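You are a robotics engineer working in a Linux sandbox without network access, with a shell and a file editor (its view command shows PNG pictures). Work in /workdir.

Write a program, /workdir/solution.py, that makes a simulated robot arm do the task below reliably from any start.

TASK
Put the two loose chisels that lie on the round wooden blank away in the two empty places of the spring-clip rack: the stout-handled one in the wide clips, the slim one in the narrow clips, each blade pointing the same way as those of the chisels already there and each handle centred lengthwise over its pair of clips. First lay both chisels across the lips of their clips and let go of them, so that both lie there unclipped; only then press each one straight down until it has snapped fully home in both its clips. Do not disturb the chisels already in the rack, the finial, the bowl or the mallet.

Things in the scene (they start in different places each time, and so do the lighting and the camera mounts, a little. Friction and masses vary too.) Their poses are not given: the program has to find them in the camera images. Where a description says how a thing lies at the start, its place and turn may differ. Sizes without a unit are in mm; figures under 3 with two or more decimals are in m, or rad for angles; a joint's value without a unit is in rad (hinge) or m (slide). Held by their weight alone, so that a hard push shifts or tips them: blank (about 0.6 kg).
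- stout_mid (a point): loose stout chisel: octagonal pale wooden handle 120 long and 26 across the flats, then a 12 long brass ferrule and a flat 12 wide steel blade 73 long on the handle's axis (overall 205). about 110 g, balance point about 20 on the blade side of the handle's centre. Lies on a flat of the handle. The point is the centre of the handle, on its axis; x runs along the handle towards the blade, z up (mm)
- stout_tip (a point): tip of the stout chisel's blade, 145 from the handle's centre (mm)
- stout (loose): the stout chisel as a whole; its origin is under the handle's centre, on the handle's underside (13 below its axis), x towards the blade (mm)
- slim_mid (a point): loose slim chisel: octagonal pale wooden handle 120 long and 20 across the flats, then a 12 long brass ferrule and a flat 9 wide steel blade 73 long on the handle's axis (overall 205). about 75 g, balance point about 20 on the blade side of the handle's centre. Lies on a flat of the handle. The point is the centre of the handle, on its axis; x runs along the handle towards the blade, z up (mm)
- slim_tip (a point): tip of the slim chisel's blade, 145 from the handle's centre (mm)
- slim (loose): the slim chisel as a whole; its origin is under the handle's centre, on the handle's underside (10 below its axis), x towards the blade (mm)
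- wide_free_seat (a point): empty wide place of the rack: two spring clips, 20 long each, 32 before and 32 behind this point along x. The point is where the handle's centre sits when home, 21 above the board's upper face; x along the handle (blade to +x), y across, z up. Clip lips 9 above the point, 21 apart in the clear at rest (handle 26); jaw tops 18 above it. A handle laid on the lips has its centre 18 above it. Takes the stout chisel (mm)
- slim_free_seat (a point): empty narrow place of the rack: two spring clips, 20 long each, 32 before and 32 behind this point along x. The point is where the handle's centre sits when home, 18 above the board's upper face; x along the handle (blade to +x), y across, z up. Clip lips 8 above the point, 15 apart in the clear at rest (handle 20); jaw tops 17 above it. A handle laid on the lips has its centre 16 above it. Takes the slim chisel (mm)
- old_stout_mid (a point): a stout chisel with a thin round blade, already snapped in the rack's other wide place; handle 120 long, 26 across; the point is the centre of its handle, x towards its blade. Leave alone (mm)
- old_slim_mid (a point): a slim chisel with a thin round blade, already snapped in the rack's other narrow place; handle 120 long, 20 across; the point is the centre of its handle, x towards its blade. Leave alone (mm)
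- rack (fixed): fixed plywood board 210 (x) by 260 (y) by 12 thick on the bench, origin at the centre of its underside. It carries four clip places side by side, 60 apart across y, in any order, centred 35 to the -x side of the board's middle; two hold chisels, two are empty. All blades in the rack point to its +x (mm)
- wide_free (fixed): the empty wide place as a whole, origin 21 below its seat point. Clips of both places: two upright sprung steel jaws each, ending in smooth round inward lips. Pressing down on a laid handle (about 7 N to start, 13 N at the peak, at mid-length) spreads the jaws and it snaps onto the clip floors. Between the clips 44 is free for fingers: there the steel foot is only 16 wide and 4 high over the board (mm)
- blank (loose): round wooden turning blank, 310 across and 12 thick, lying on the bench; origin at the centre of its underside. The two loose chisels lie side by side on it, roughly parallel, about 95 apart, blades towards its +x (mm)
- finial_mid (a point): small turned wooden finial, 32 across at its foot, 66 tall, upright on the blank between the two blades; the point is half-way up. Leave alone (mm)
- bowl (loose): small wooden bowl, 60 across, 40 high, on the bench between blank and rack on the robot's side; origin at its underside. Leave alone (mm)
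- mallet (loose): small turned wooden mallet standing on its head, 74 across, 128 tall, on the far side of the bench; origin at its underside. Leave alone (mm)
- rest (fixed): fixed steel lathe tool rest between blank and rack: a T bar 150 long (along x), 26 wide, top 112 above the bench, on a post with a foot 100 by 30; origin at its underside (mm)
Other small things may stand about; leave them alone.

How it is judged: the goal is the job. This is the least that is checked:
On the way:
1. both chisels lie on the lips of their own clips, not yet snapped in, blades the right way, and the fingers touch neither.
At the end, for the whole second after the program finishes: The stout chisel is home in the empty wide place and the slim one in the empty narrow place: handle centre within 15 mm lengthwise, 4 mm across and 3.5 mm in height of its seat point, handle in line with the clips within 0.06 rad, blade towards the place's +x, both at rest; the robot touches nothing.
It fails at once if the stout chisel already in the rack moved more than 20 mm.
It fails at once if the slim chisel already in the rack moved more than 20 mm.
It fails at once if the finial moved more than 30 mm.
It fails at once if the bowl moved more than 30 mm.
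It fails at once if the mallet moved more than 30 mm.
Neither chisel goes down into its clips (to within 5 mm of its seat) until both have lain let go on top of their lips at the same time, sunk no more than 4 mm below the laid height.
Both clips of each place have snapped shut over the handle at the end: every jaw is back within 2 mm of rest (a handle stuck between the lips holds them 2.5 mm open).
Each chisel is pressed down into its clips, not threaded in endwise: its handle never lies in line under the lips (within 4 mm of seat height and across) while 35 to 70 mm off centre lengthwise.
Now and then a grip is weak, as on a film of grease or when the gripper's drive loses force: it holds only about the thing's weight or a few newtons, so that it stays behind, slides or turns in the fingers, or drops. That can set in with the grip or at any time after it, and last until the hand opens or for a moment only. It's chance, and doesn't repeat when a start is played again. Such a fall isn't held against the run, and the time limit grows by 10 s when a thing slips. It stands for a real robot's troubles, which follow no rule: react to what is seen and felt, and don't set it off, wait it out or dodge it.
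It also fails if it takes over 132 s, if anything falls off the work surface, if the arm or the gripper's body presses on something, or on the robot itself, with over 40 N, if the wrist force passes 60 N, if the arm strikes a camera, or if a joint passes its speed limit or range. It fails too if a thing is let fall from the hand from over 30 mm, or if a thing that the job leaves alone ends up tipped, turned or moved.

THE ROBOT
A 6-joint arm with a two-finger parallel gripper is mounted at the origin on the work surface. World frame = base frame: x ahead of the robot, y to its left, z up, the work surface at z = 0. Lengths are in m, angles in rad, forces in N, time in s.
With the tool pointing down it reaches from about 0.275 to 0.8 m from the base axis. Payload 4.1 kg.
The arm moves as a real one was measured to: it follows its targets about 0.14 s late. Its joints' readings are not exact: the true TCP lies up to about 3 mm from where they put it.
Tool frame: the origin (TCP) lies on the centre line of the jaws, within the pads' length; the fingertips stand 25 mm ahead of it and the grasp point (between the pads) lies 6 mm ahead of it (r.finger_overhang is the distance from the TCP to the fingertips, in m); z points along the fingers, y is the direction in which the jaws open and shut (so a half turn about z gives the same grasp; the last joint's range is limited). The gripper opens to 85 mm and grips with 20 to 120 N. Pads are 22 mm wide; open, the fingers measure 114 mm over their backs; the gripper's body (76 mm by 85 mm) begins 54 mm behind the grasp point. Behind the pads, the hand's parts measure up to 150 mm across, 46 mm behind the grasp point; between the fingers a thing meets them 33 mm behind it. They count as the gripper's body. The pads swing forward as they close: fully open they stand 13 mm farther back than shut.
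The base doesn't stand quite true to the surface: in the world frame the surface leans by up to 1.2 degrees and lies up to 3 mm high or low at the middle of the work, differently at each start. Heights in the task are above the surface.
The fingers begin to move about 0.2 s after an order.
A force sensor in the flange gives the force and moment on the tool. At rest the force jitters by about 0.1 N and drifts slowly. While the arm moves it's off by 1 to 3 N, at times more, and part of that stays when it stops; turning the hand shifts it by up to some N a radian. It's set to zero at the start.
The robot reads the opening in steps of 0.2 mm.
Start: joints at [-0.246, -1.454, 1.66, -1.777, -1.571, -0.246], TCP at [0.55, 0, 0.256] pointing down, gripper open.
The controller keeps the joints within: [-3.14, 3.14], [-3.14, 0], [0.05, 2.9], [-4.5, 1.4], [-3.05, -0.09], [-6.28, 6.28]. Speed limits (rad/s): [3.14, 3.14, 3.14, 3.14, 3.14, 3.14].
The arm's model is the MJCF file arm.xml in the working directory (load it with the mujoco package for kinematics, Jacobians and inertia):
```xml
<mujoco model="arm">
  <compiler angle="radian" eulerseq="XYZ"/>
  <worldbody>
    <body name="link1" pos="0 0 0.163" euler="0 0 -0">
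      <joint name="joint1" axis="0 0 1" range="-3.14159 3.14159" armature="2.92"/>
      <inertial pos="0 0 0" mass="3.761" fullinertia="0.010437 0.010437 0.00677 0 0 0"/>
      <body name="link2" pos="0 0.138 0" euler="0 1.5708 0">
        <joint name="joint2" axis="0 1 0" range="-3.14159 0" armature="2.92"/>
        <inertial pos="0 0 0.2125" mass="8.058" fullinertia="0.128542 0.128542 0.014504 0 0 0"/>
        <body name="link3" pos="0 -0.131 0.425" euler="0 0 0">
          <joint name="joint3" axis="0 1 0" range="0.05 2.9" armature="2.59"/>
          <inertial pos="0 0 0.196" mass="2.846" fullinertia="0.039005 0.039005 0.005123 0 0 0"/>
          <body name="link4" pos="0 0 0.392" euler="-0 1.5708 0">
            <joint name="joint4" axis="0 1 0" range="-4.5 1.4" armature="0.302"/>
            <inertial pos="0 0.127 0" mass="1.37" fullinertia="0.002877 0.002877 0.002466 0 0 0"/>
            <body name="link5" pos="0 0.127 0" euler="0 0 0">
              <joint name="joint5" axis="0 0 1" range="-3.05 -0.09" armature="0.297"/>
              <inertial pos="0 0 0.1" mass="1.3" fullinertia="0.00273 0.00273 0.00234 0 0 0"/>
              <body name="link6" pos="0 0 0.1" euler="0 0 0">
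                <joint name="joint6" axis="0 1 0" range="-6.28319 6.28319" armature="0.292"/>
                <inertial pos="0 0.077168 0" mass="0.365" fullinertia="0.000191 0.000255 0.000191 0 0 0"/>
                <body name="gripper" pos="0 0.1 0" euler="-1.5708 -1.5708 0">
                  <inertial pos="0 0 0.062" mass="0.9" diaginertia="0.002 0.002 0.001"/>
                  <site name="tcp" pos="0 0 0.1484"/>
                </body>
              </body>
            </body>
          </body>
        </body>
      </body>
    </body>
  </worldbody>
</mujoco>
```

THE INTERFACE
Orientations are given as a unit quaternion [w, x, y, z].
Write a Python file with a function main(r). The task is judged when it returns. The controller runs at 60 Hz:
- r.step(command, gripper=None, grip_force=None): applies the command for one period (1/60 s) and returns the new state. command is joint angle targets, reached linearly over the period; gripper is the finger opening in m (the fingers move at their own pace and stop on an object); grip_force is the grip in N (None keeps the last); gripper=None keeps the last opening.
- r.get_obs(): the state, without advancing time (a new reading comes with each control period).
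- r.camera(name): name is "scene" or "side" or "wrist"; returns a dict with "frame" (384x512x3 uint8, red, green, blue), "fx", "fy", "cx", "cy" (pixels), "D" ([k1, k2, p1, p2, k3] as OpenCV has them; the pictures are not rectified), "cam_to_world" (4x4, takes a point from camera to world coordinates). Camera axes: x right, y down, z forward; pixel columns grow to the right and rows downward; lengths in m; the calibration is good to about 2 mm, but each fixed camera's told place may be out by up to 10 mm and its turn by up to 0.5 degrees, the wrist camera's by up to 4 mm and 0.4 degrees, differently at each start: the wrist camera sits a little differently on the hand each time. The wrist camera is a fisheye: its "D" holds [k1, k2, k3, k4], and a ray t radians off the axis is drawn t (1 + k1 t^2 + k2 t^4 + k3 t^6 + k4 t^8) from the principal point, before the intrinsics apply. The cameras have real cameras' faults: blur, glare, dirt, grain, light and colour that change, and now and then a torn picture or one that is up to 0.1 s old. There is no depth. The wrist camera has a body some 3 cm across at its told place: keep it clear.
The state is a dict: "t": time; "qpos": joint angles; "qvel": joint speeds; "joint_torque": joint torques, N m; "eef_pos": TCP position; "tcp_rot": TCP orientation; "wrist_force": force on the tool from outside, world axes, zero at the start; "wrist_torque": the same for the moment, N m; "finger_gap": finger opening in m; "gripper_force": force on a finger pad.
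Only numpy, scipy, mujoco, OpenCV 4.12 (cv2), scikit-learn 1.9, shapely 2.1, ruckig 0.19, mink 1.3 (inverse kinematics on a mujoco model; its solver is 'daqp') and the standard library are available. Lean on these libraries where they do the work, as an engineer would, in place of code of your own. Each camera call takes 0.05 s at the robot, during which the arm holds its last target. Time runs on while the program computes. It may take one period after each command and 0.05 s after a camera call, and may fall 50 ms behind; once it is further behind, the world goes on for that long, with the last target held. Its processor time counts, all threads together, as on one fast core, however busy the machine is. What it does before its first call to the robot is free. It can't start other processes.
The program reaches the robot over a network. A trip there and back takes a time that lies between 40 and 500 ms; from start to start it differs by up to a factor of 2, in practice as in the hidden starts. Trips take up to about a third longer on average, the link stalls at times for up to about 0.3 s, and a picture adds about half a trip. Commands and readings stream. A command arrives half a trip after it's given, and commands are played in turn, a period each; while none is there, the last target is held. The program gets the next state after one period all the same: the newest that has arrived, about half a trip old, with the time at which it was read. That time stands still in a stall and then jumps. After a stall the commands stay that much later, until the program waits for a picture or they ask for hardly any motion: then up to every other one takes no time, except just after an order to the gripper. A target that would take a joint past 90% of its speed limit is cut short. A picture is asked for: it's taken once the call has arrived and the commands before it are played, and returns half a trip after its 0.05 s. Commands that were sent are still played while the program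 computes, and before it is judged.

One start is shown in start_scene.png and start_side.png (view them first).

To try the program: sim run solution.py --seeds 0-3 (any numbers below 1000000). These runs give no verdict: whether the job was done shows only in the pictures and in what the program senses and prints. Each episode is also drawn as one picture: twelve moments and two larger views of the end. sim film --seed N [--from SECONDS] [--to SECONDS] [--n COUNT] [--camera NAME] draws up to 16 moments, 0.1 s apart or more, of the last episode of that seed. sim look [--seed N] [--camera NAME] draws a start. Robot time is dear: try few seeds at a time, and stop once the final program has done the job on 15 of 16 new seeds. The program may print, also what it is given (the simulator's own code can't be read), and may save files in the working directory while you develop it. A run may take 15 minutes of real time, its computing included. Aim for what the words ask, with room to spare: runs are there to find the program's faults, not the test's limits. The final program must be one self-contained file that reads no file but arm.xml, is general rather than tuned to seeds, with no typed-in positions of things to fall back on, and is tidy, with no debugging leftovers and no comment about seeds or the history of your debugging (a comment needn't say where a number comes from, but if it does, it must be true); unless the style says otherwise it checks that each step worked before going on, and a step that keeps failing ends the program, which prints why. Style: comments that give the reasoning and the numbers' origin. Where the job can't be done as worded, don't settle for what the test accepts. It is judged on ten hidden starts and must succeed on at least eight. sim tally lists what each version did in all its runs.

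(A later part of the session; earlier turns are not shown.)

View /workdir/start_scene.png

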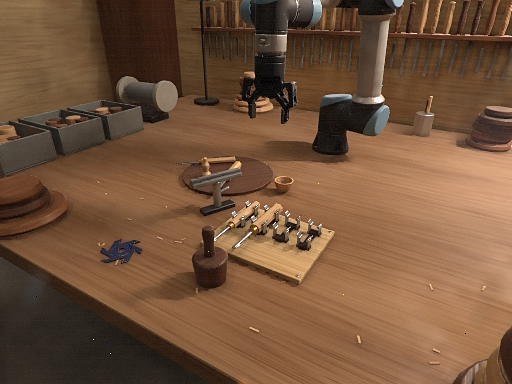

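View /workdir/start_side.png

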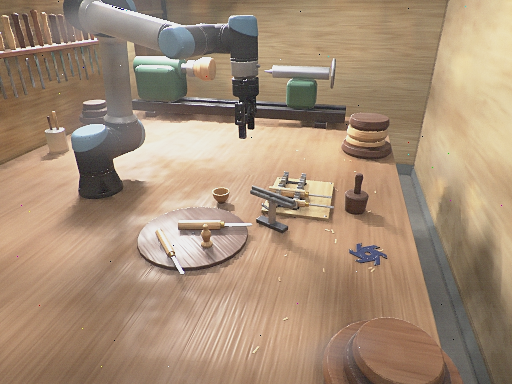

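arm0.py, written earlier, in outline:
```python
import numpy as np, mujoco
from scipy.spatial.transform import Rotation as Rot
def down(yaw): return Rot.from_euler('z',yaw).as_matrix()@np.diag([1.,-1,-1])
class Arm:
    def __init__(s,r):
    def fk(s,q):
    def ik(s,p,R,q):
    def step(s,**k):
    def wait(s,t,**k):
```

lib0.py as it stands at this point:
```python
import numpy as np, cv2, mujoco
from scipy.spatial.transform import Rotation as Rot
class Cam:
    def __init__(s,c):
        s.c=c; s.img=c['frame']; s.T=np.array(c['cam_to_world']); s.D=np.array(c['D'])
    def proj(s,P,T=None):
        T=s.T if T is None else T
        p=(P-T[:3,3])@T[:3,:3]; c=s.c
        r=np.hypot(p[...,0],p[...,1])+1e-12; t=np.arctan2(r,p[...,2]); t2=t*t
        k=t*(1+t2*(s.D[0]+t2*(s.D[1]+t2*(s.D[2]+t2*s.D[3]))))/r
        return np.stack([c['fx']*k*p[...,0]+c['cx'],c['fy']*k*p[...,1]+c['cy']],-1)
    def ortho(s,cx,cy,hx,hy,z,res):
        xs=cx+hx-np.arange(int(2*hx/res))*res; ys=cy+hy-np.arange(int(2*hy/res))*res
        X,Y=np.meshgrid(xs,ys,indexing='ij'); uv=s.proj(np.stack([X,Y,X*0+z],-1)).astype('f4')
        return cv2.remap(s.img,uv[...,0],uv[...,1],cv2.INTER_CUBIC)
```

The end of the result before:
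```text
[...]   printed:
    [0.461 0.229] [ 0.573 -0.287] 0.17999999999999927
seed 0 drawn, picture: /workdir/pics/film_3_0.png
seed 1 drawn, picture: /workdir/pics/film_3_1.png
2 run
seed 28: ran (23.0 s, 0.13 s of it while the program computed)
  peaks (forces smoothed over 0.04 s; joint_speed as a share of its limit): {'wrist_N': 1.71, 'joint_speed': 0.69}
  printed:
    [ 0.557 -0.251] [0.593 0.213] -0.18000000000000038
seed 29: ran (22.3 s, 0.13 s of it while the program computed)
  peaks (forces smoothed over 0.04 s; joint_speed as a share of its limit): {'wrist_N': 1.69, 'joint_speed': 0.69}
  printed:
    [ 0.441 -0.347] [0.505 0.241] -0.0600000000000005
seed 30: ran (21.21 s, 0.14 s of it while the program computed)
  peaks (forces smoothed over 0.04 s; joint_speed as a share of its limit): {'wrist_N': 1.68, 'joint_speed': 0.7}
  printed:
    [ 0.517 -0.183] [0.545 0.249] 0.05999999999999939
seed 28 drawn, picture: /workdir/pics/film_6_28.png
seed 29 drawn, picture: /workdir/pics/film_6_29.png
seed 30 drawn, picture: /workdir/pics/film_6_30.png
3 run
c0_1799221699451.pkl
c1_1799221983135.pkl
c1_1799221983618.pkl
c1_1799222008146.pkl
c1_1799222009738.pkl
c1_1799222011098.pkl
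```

```bash
cd /workdir; python -c "
from arm0 import *; import pickle,glob,cv2
np.set_printoptions(precision=4,suppress=True,linewidth=150)
rows=[]
for f in sorted(glob.glob('data/c1*')):
    V,L=pickle.load(open(f,'rb'))
    for tag,c,o,p,y in (V[0],V[2],V[6]):
        R=Rot.from_quat(o['tcp_rot'],scalar_first=True).as_matrix(); T=c['cam_to_world']
        print(tag,R.T@(T[:3,3]-o['eef_pos'])*1000,Rot.from_matrix(R.T@T[:3,:3]).as_rotvec(),(o['eef_pos']-p)*1000,c['fx'],c['cx'],o['wrist_force'],o['finger_gap'])
    rows.append([v[1]['frame'][...,::-1] for v in V])
cv2.imwrite('m0.png',np.vstack([np.hstack([r[i] for i in (1,2,5,7)]) for r in rows]))
cv2.imwrite('m1.png',cv2.resize(np.vstack([np.hstack([r[i][60:300,106:406] for i in (5,6)]) for r in rows[:2]]),None,fx=3.2,fy=3.2,interpolation=cv2.INTER_CUBIC))
"
```

View /workdir/m0.png

View /workdir/m1.png

View /workdir/pics/film_3_1.png

```text
start [  71.9891   11.8193 -117.0372] [-0.2271 -0.2284  1.5587] [-0.0031  0.0048  0.0011] 122.0 256.3 [-0.1182  0.0394 -0.1134] 0.08541
blank [  71.991    11.8339 -117.0318] [-0.227  -0.2285  1.5595] [-0.0071  0.0072  0.009 ] 122.0 256.3 [-6.0686 -2.2135 -0.1051] 0.08541
rack [  71.986    11.836  -117.0265] [-0.227  -0.2285  1.5592] [0.0089 0.0026 0.0086] 122.0 256.3 [-6.3716 -2.7222 -0.3727] 0.08541
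start [  71.986    11.8105 -117.041 ] [-0.2271 -0.2284  1.5587] [-0.0013  0.0009 -0.0053] 122.0 256.3 [-0.0257 -0.0803 -0.4643] 0.08541
blank [  71.9935   11.8245 -117.0288] [-0.227  -0.2285  1.5594] [ 0.0045 -0.0019  0.0132] 122.0 256.3 [1.2243 4.3632 0.834 ] 0.08541
rack [  71.9902   11.829  -117.0318] [-0.227  -0.2285  1.5592] [ 0.0008  0.0078 -0.0069] 122.0 256.3 [ 0.0267  5.5945 -0.2269] 0.08541
start [  71.9873   11.8109 -117.027 ] [-0.2271 -0.2284  1.5586] [-0.0011 -0.0053  0.0133] 122.0 256.3 [0.2429 0.1659 0.1186] 0.08541
blank [  71.9959   11.8178 -117.0346] [-0.227  -0.2285  1.5593] [ 0.0033 -0.0057  0.0092] 122.0 256.3 [-1.0085 -0.7711  0.0131] 0.08541
rack [  71.9927   11.8331 -117.0485] [-0.227  -0.2284  1.5591] [-0.0017 -0.005  -0.01  ] 122.0 256.3 [-1.0231 -0.8008  0.0107] 0.08541
start [  71.981    11.8096 -117.0318] [-0.2271 -0.2284  1.5586] [0.0049 0.0055 0.0035] 122.0 256.3 [ 0.1784 -0.0276 -0.0148] 0.08541
blank [  71.9914   11.8157 -117.0401] [-0.227  -0.2285  1.5594] [ 0.0024  0.0027 -0.0017] 122.0 256.3 [-4.6682  1.5809  0.1554] 0.08541
rack [  71.9793   11.8354 -117.0385] [-0.227  -0.2285  1.5592] [-0.0037  0.011  -0.0067] 122.0 256.3 [-5.8623  1.0514  0.0197] 0.08541
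start [  71.9841   11.8011 -117.0444] [-0.227  -0.2284  1.5586] [-0.002  -0.0086 -0.0053] 122.0 256.3 [-0.0346  0.1269  0.0575] 0.08541
blank [  71.9981   11.8276 -117.0538] [-0.227  -0.2285  1.5594] [-0.0138  0.0007 -0.0164] 122.0 256.3 [-0.3631  1.3293  0.4578] 0.08541
rack [  71.9809   11.8368 -117.0254] [-0.227  -0.2285  1.5591] [0.0001 0.0096 0.0075] 122.0 256.3 [-0.6482  1.0044  0.3285] 0.08541
```

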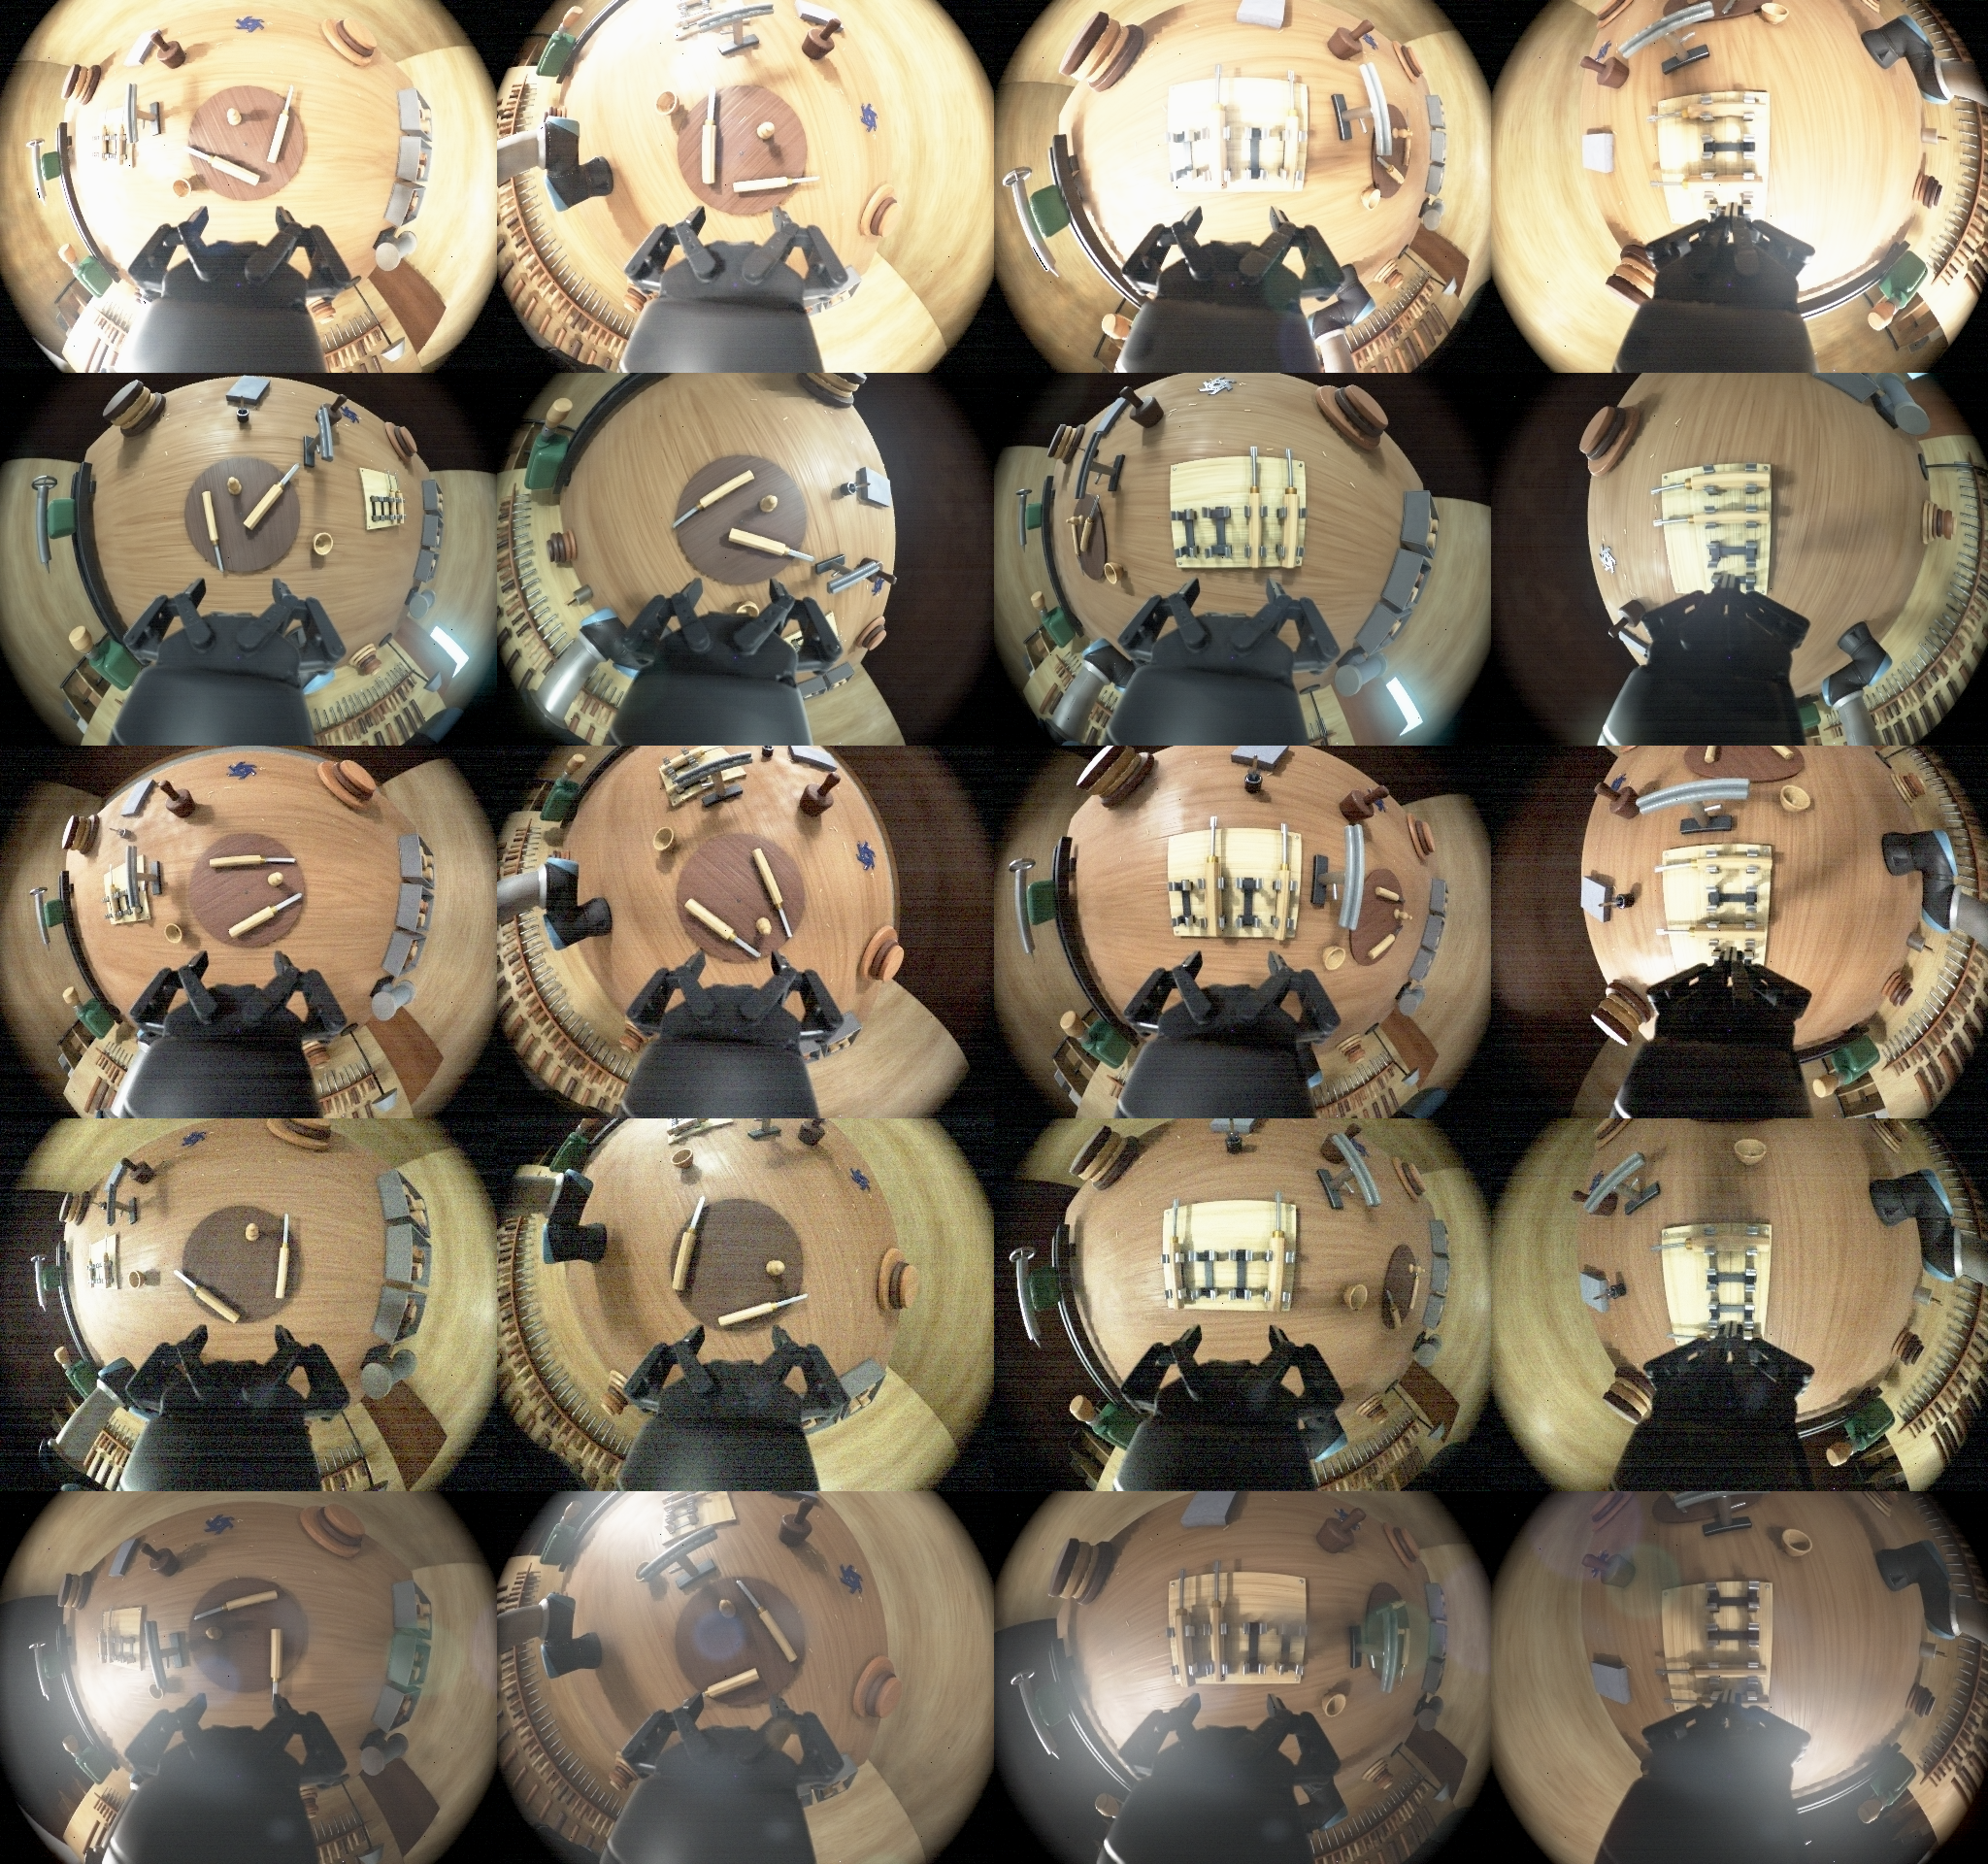

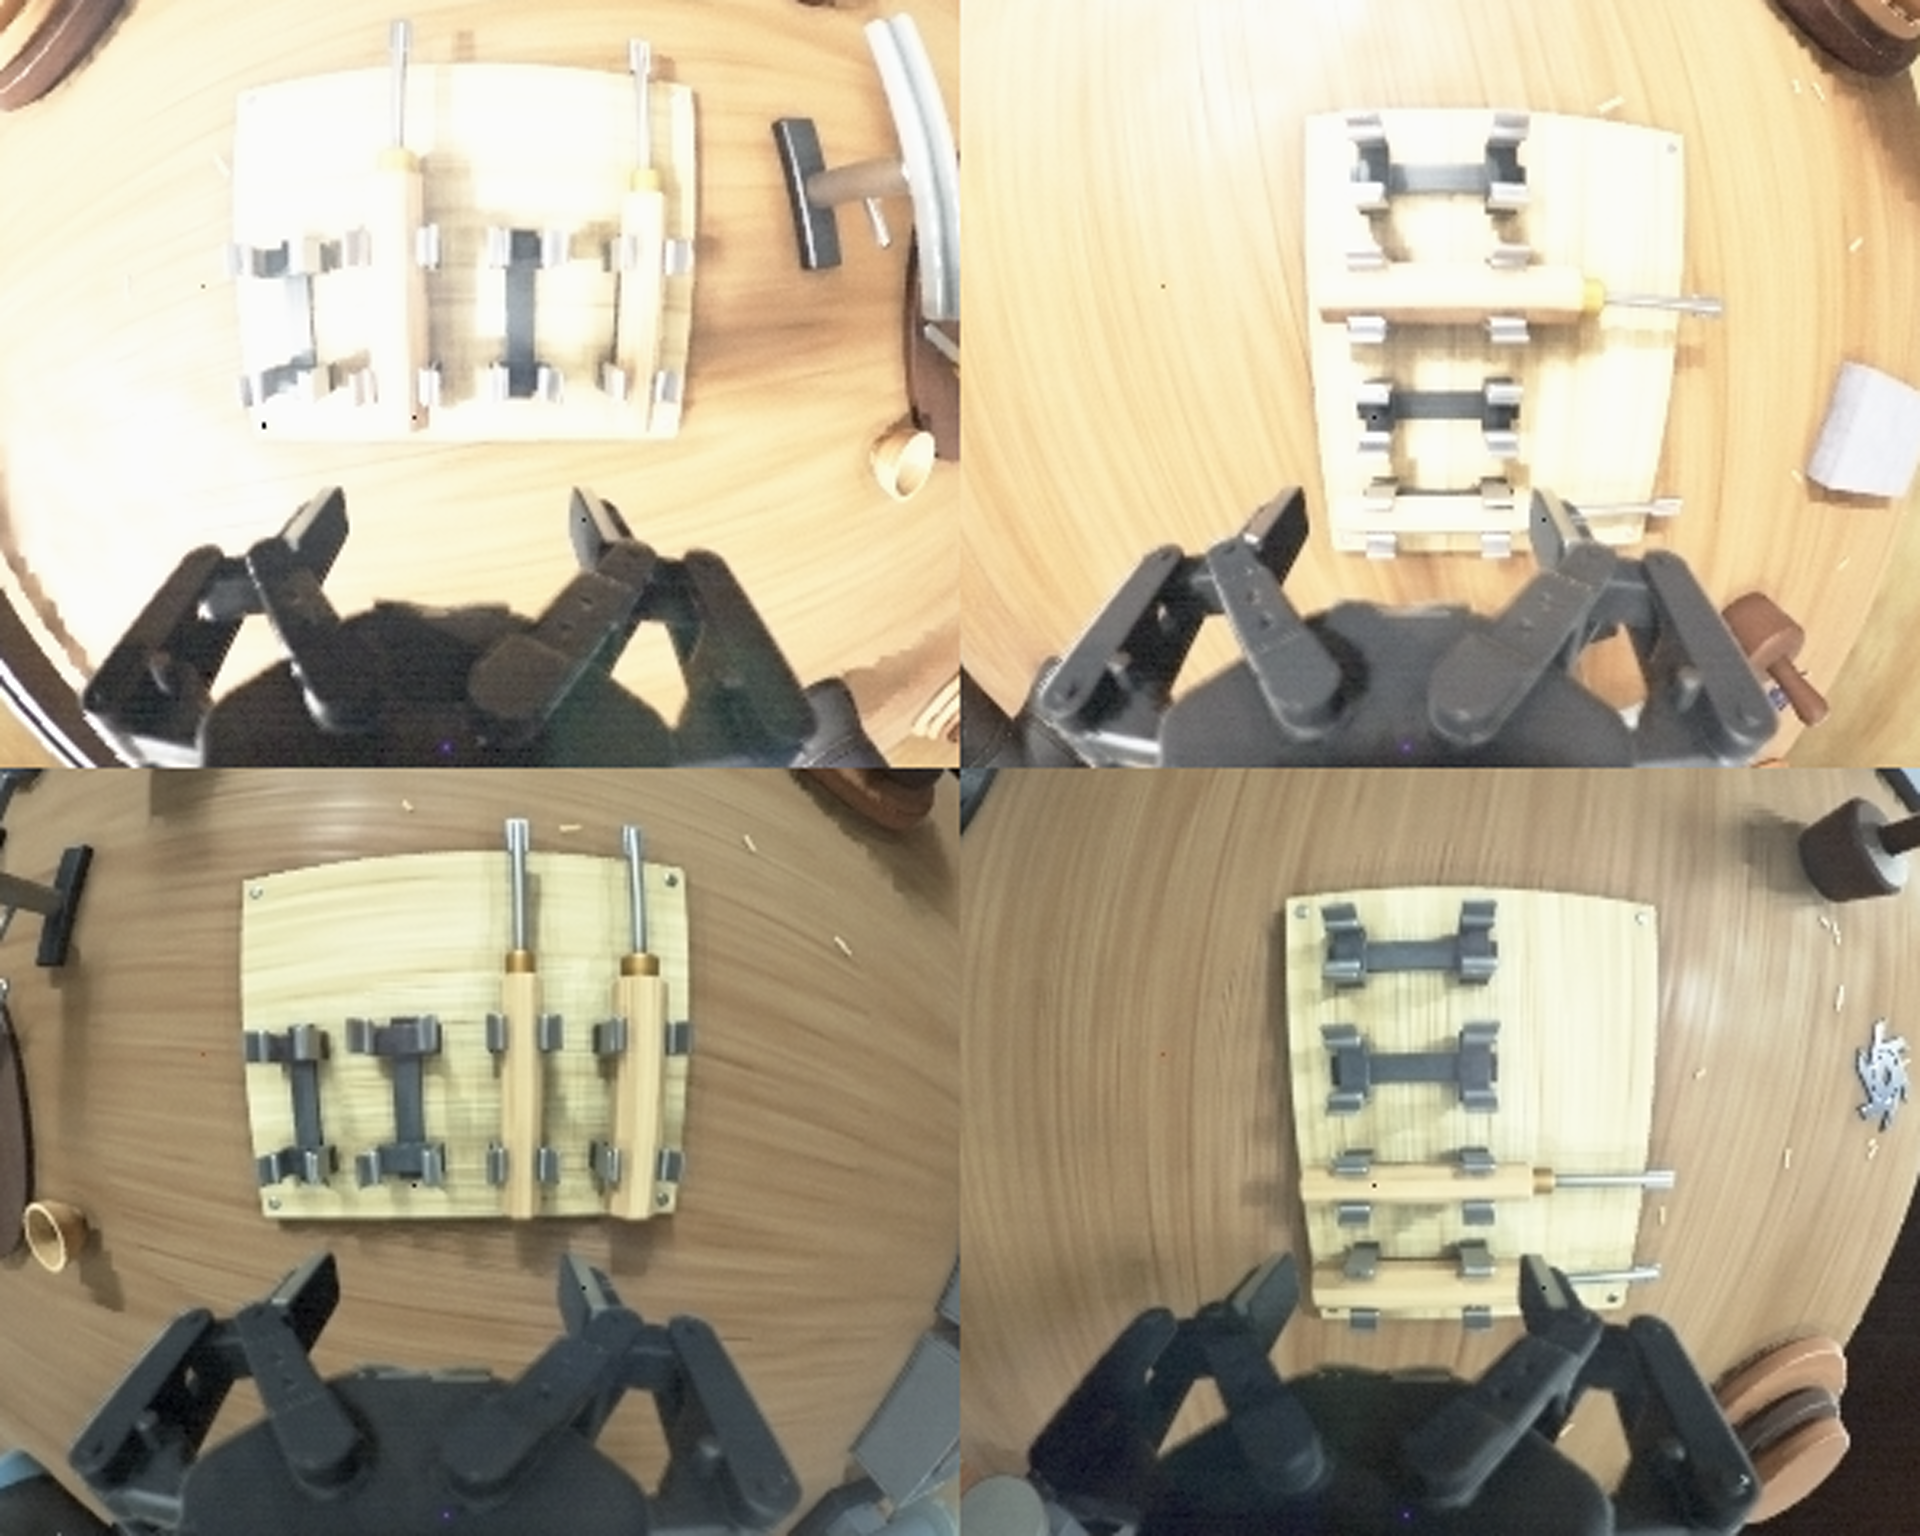

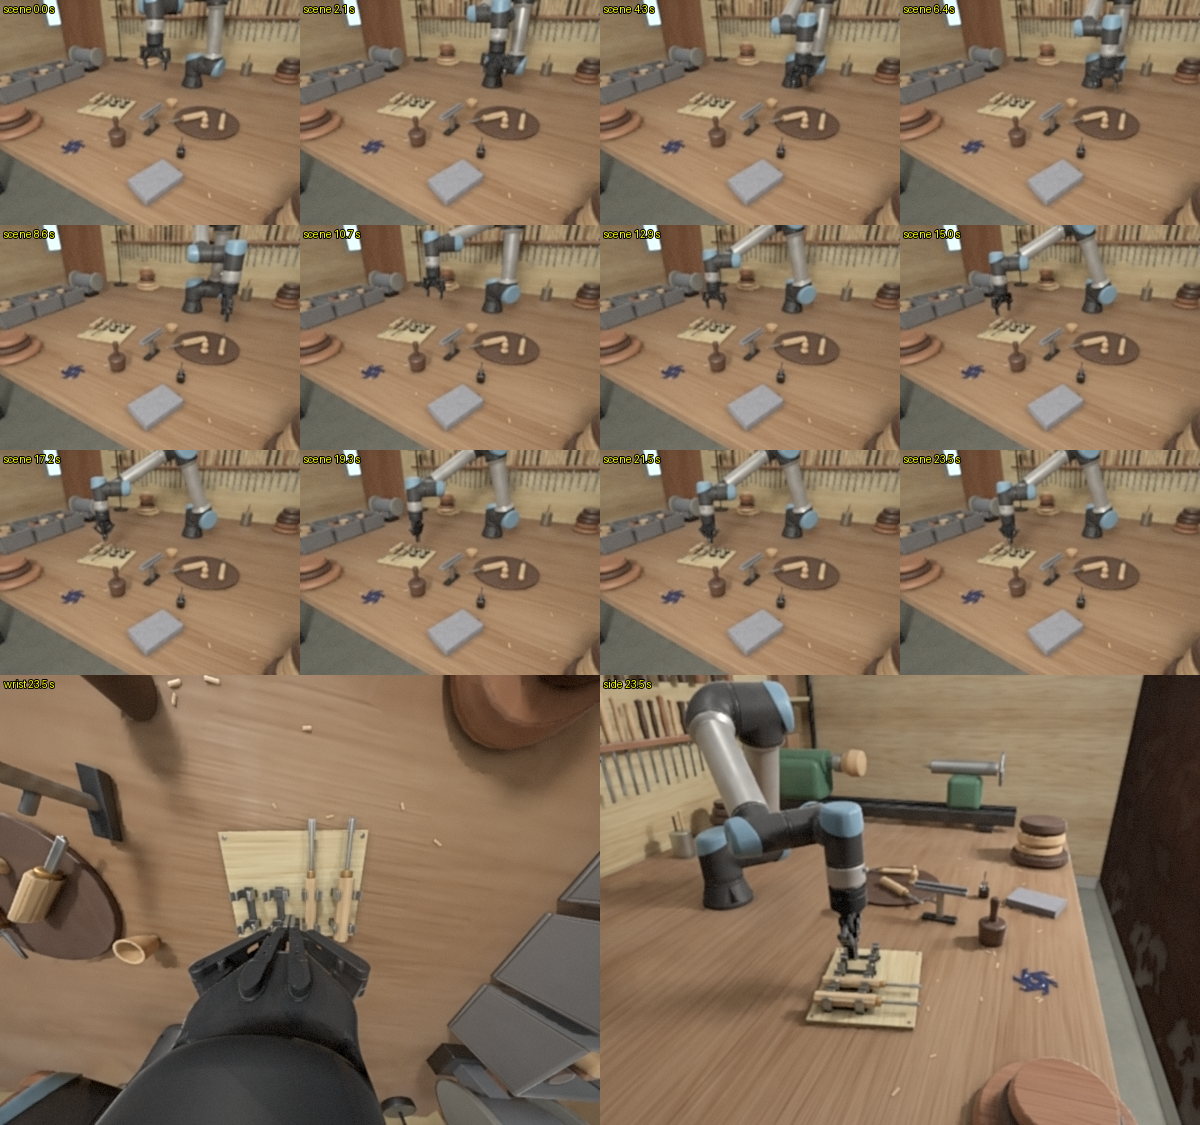

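```bash
cd /workdir; cat > fit0.py <<'E'
from lib0 import *
from scipy.optimize import least_squares
def pose(p):
    T=np.eye(4); T[:3,:3]=Rot.from_euler('ZYX',p[[5,4,3]]).as_matrix(); T[:3,3]=p[:3]; return T
def ap(T,P): return P@T[:3,:3].T+T[:3,3]
def segs(a,b,L=.02):
    a,b=np.array(a,float),np.array(b,float); n=max(1,round(np.linalg.norm(b-a)/L)); t=np.linspace(0,1,n+1)[:,None]; P=a+t*(b-a)
    return np.stack([P[:-1],P[1:]],1)
def board(eye):
    C=np.array([(.105,.13,.012),(-.105,.13,.012),(-.105,-.13,.012),(.105,-.13,.012)]); out=[]
    for i in range(4):
        a,b=C[i],C[(i+1)%4]; d=b-a; n=np.array([d[1],-d[0],0])
        if (eye-a)@n<0: out.append(segs(a+.02*d,b-.02*d))
    return np.concatenate(out)
def measure(v,T,S,rng):
    t=np.linspace(0.05,.95,7)[None,:,None]; uv=v.proj(S[:,:1]+t*(S[:,1:]-S[:,:1]),T)
    d=uv[:,-1]-uv[:,0]; n=np.stack([-d[:,1],d[:,0]],1); n/=np.linalg.norm(n,axis=1,keepdims=True)
    o=np.arange(-rng-1,rng+1.01,.5); g=(uv[:,:,None]+o[:,None]*n[:,None,None]).astype('f4')
    pr=cv2.remap(v.f,g[...,0].reshape(len(S),-1),g[...,1].reshape(len(S),-1),cv2.INTER_CUBIC).reshape(len(S),7,len(o),3).mean(1)
    dp=pr[:,2:]-pr[:,:-2]; o=o[1:-1]; m=np.linalg.norm(dp,axis=-1)*(dp[...,1:].sum(-1)<0)
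    k=(m*np.exp(-.5*(o/rng)**2))[:,1:-1].argmax(1)+1; i=np.arange(len(S)); a,b,c=m[i,k-1],m[i,k],m[i,k+1]
    off=o[k]+.5*np.clip(.5*(a-c)/(a-2*b+c-1e-6),-1,1)
    ok=(b>5)&(uv[:,3,1]<205)
    return (S.mean(1)[ok],(uv[:,3]+off[:,None]*n)[ok],n[ok])
def fit(V,x0):
    x=np.r_[x0,np.zeros(7)]; sig=np.r_[1,1,.01,.02,.02,1,[.003]*3,[.005]*3,.5]; xp=x.copy()
    for rng in (6,4,2.5,2):
        M=[]
        for v in V:
            T=np.linalg.inv(pose(x[:6]))@v.T@pose(x[6:12]); M.append(measure(v,T,board(T[:3,3]),rng))
        def res(x):
            A=np.linalg.inv(pose(x[:6])); D=pose(x[6:12])
            return np.concatenate([(((v.proj(P,A@v.T@D)-u)*n).sum(1)+x[12])/.3 for v,(P,u,n) in zip(V,M)]+[(x-xp)/sig])
        s=least_squares(res,x,loss='cauchy',x_scale=sig.clip(0,.01),f_scale=max(1,rng/2)); x=s.x
    return x,s
if __name__=='__main__':
    import pickle,glob,coarse
    np.set_printoptions(precision=2,suppress=True,linewidth=150); rows=[]
    for f in sorted(glob.glob('data/c1*')):
        D,L=pickle.load(open(f,'rb')); V=[Cam(d[1]) for d in D]
        for v in V: v.f=cv2.GaussianBlur(v.img.astype('f4'),(0,0),.6)
        b,sb,(sr,p,yaw)=coarse.find(V[0])
        for sel in ([4,5,6,7,8],[5,6,7],[4,6,8]):
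            x,s=fit([V[i] for i in sel],np.r_[p,0,0,0,yaw]); print(x*1000,np.median(abs(s.fun))*.3,len(s.fun))
        x,s=fit(V[4:],np.r_[p,0,0,0,yaw])
        print(' sd',np.sqrt(np.diag(np.linalg.inv(s.jac.T@s.jac)))*1000)
        row=[]
        for z in (.016,.049):
            X,Y=np.meshgrid(np.arange(.13,-.12,-.0004),np.arange(.14,-.14,-.0004),indexing='ij'); acc=0
            for v in V[4:8]:
                uv=v.proj(np.stack([X,Y,X*0+z],-1),np.linalg.inv(pose(x[:6]))@v.T@pose(x[6:12])).astype('f4')
                acc=acc+cv2.remap(v.f,uv[...,0],uv[...,1],cv2.INTER_CUBIC)/4
            row.append(acc[...,::-1])
        rows.append(np.vstack(row))
    cv2.imwrite('m.png',np.hstack(rows[:3]))
E
python fit0.py
```

View /workdir/m.png

```text
[ 588.88  331.17    3.33    9.76    1.86 -190.24   -2.18   -3.02   -0.16    2.02    3.68   11.84   96.58] 0.07927165942622257 182
[ 589.14  331.71    2.73    9.57    3.81 -178.43   -2.65   -3.46   -0.2     0.56    7.69    1.27  216.58] 0.09723311431310871 113
[ 588.69  331.64    3.45    5.71    0.8  -184.44   -3.41   -2.84   -0.16    2.24    8.67    6.32   82.34] 0.06276748497835613 111
 sd [  0.16   0.28   3.07   2.68   2.98   4.15   0.54   0.99   2.91   1.67   2.23   3.8  106.87]
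[ 573.33 -290.62   -2.4     3.18   17.6   183.74    2.7    -2.02   -0.67    2.79   -0.95    8.34 -110.34] 0.06825407734022325 186
[ 573.4  -290.26   -2.87    3.08   18.62  191.26    2.35   -2.27   -0.73    2.13    2.03    1.23    0.05] 0.05723508102401974 115
[ 573.15 -290.58   -2.64    4.36   17.96  187.29    2.05   -2.03   -0.68    2.47    1.02    5.75  -70.22] 0.050172894121835114 112
 sd [  0.14   0.24   3.21   2.6    2.97   3.96   0.53   1.02   3.05   1.61   2.17   3.69 102.82]
[ 547.9   257.72   -7.69  -11.47  -13.93   42.63   -1.09   -3.5    -0.99   -3.78    4.01    7.46 -181.95] 0.07161158950232066 187
[ 547.66  258.07   -7.03  -12.48  -15.76   49.67   -1.59   -3.31   -0.98   -2.85    7.05    1.51 -341.16] 0.061604412890130134 115
[ 547.97  257.48   -7.72   -7.97  -11.78   42.43   -0.88   -3.34   -1.     -3.4     3.2     7.63 -180.54] 0.0555830926097062 115
 sd [  0.15   0.25   3.67   2.87   2.99   3.83   0.58   1.15   3.49   1.66   2.31   3.52 103.45]
[510.94 261.63  -5.76 -21.36  -2.38 -89.81  -0.72  -3.43  -0.93  -1.99   0.37  12.95 -54.11] 0.07065649898795068 187
[ 479.82  253.37  113.59   67.85 -171.9   -78.04   -2.89   -0.84   -0.15  -20.38    1.28    0.61   13.42] 0.13669418246033493 40
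[510.63 262.    -5.72 -23.83  -0.93 -84.96  -1.72  -3.6   -0.92  -2.81   3.88   9.08 -50.36] 0.07149537947786115 116
 sd [  0.16   0.23   3.56   2.48   3.08   3.62   0.51   1.11   3.37   1.58   2.02   3.38 109.5 ]
[ 591.56  212.58   -0.35    3.14   -9.79 -184.04    1.36   -0.08   -0.05   -6.08   -1.96    8.04 -278.85] 0.08005888073292312 186
[ 591.6   212.98    0.82    2.45   -7.85 -175.41    1.1     0.28    0.15   -4.59    0.64   -0.47 -593.6 ] 0.06580788371416679 115
[ 591.33  213.06   -0.38    0.44   -6.98 -178.18   -0.38   -0.14   -0.08   -6.79    3.93    3.72 -225.52] 0.06004437067984514 113
 sd [  0.15   0.25   2.91   2.69   3.1    3.85   0.55   0.93   2.76   1.57   2.24   3.57 107.02]
[ WARN:0@3.246] global loadsave.cpp:1063 imwrite_ Unsupported depth image for selected encoder is fallbacked to CV_8U.
```

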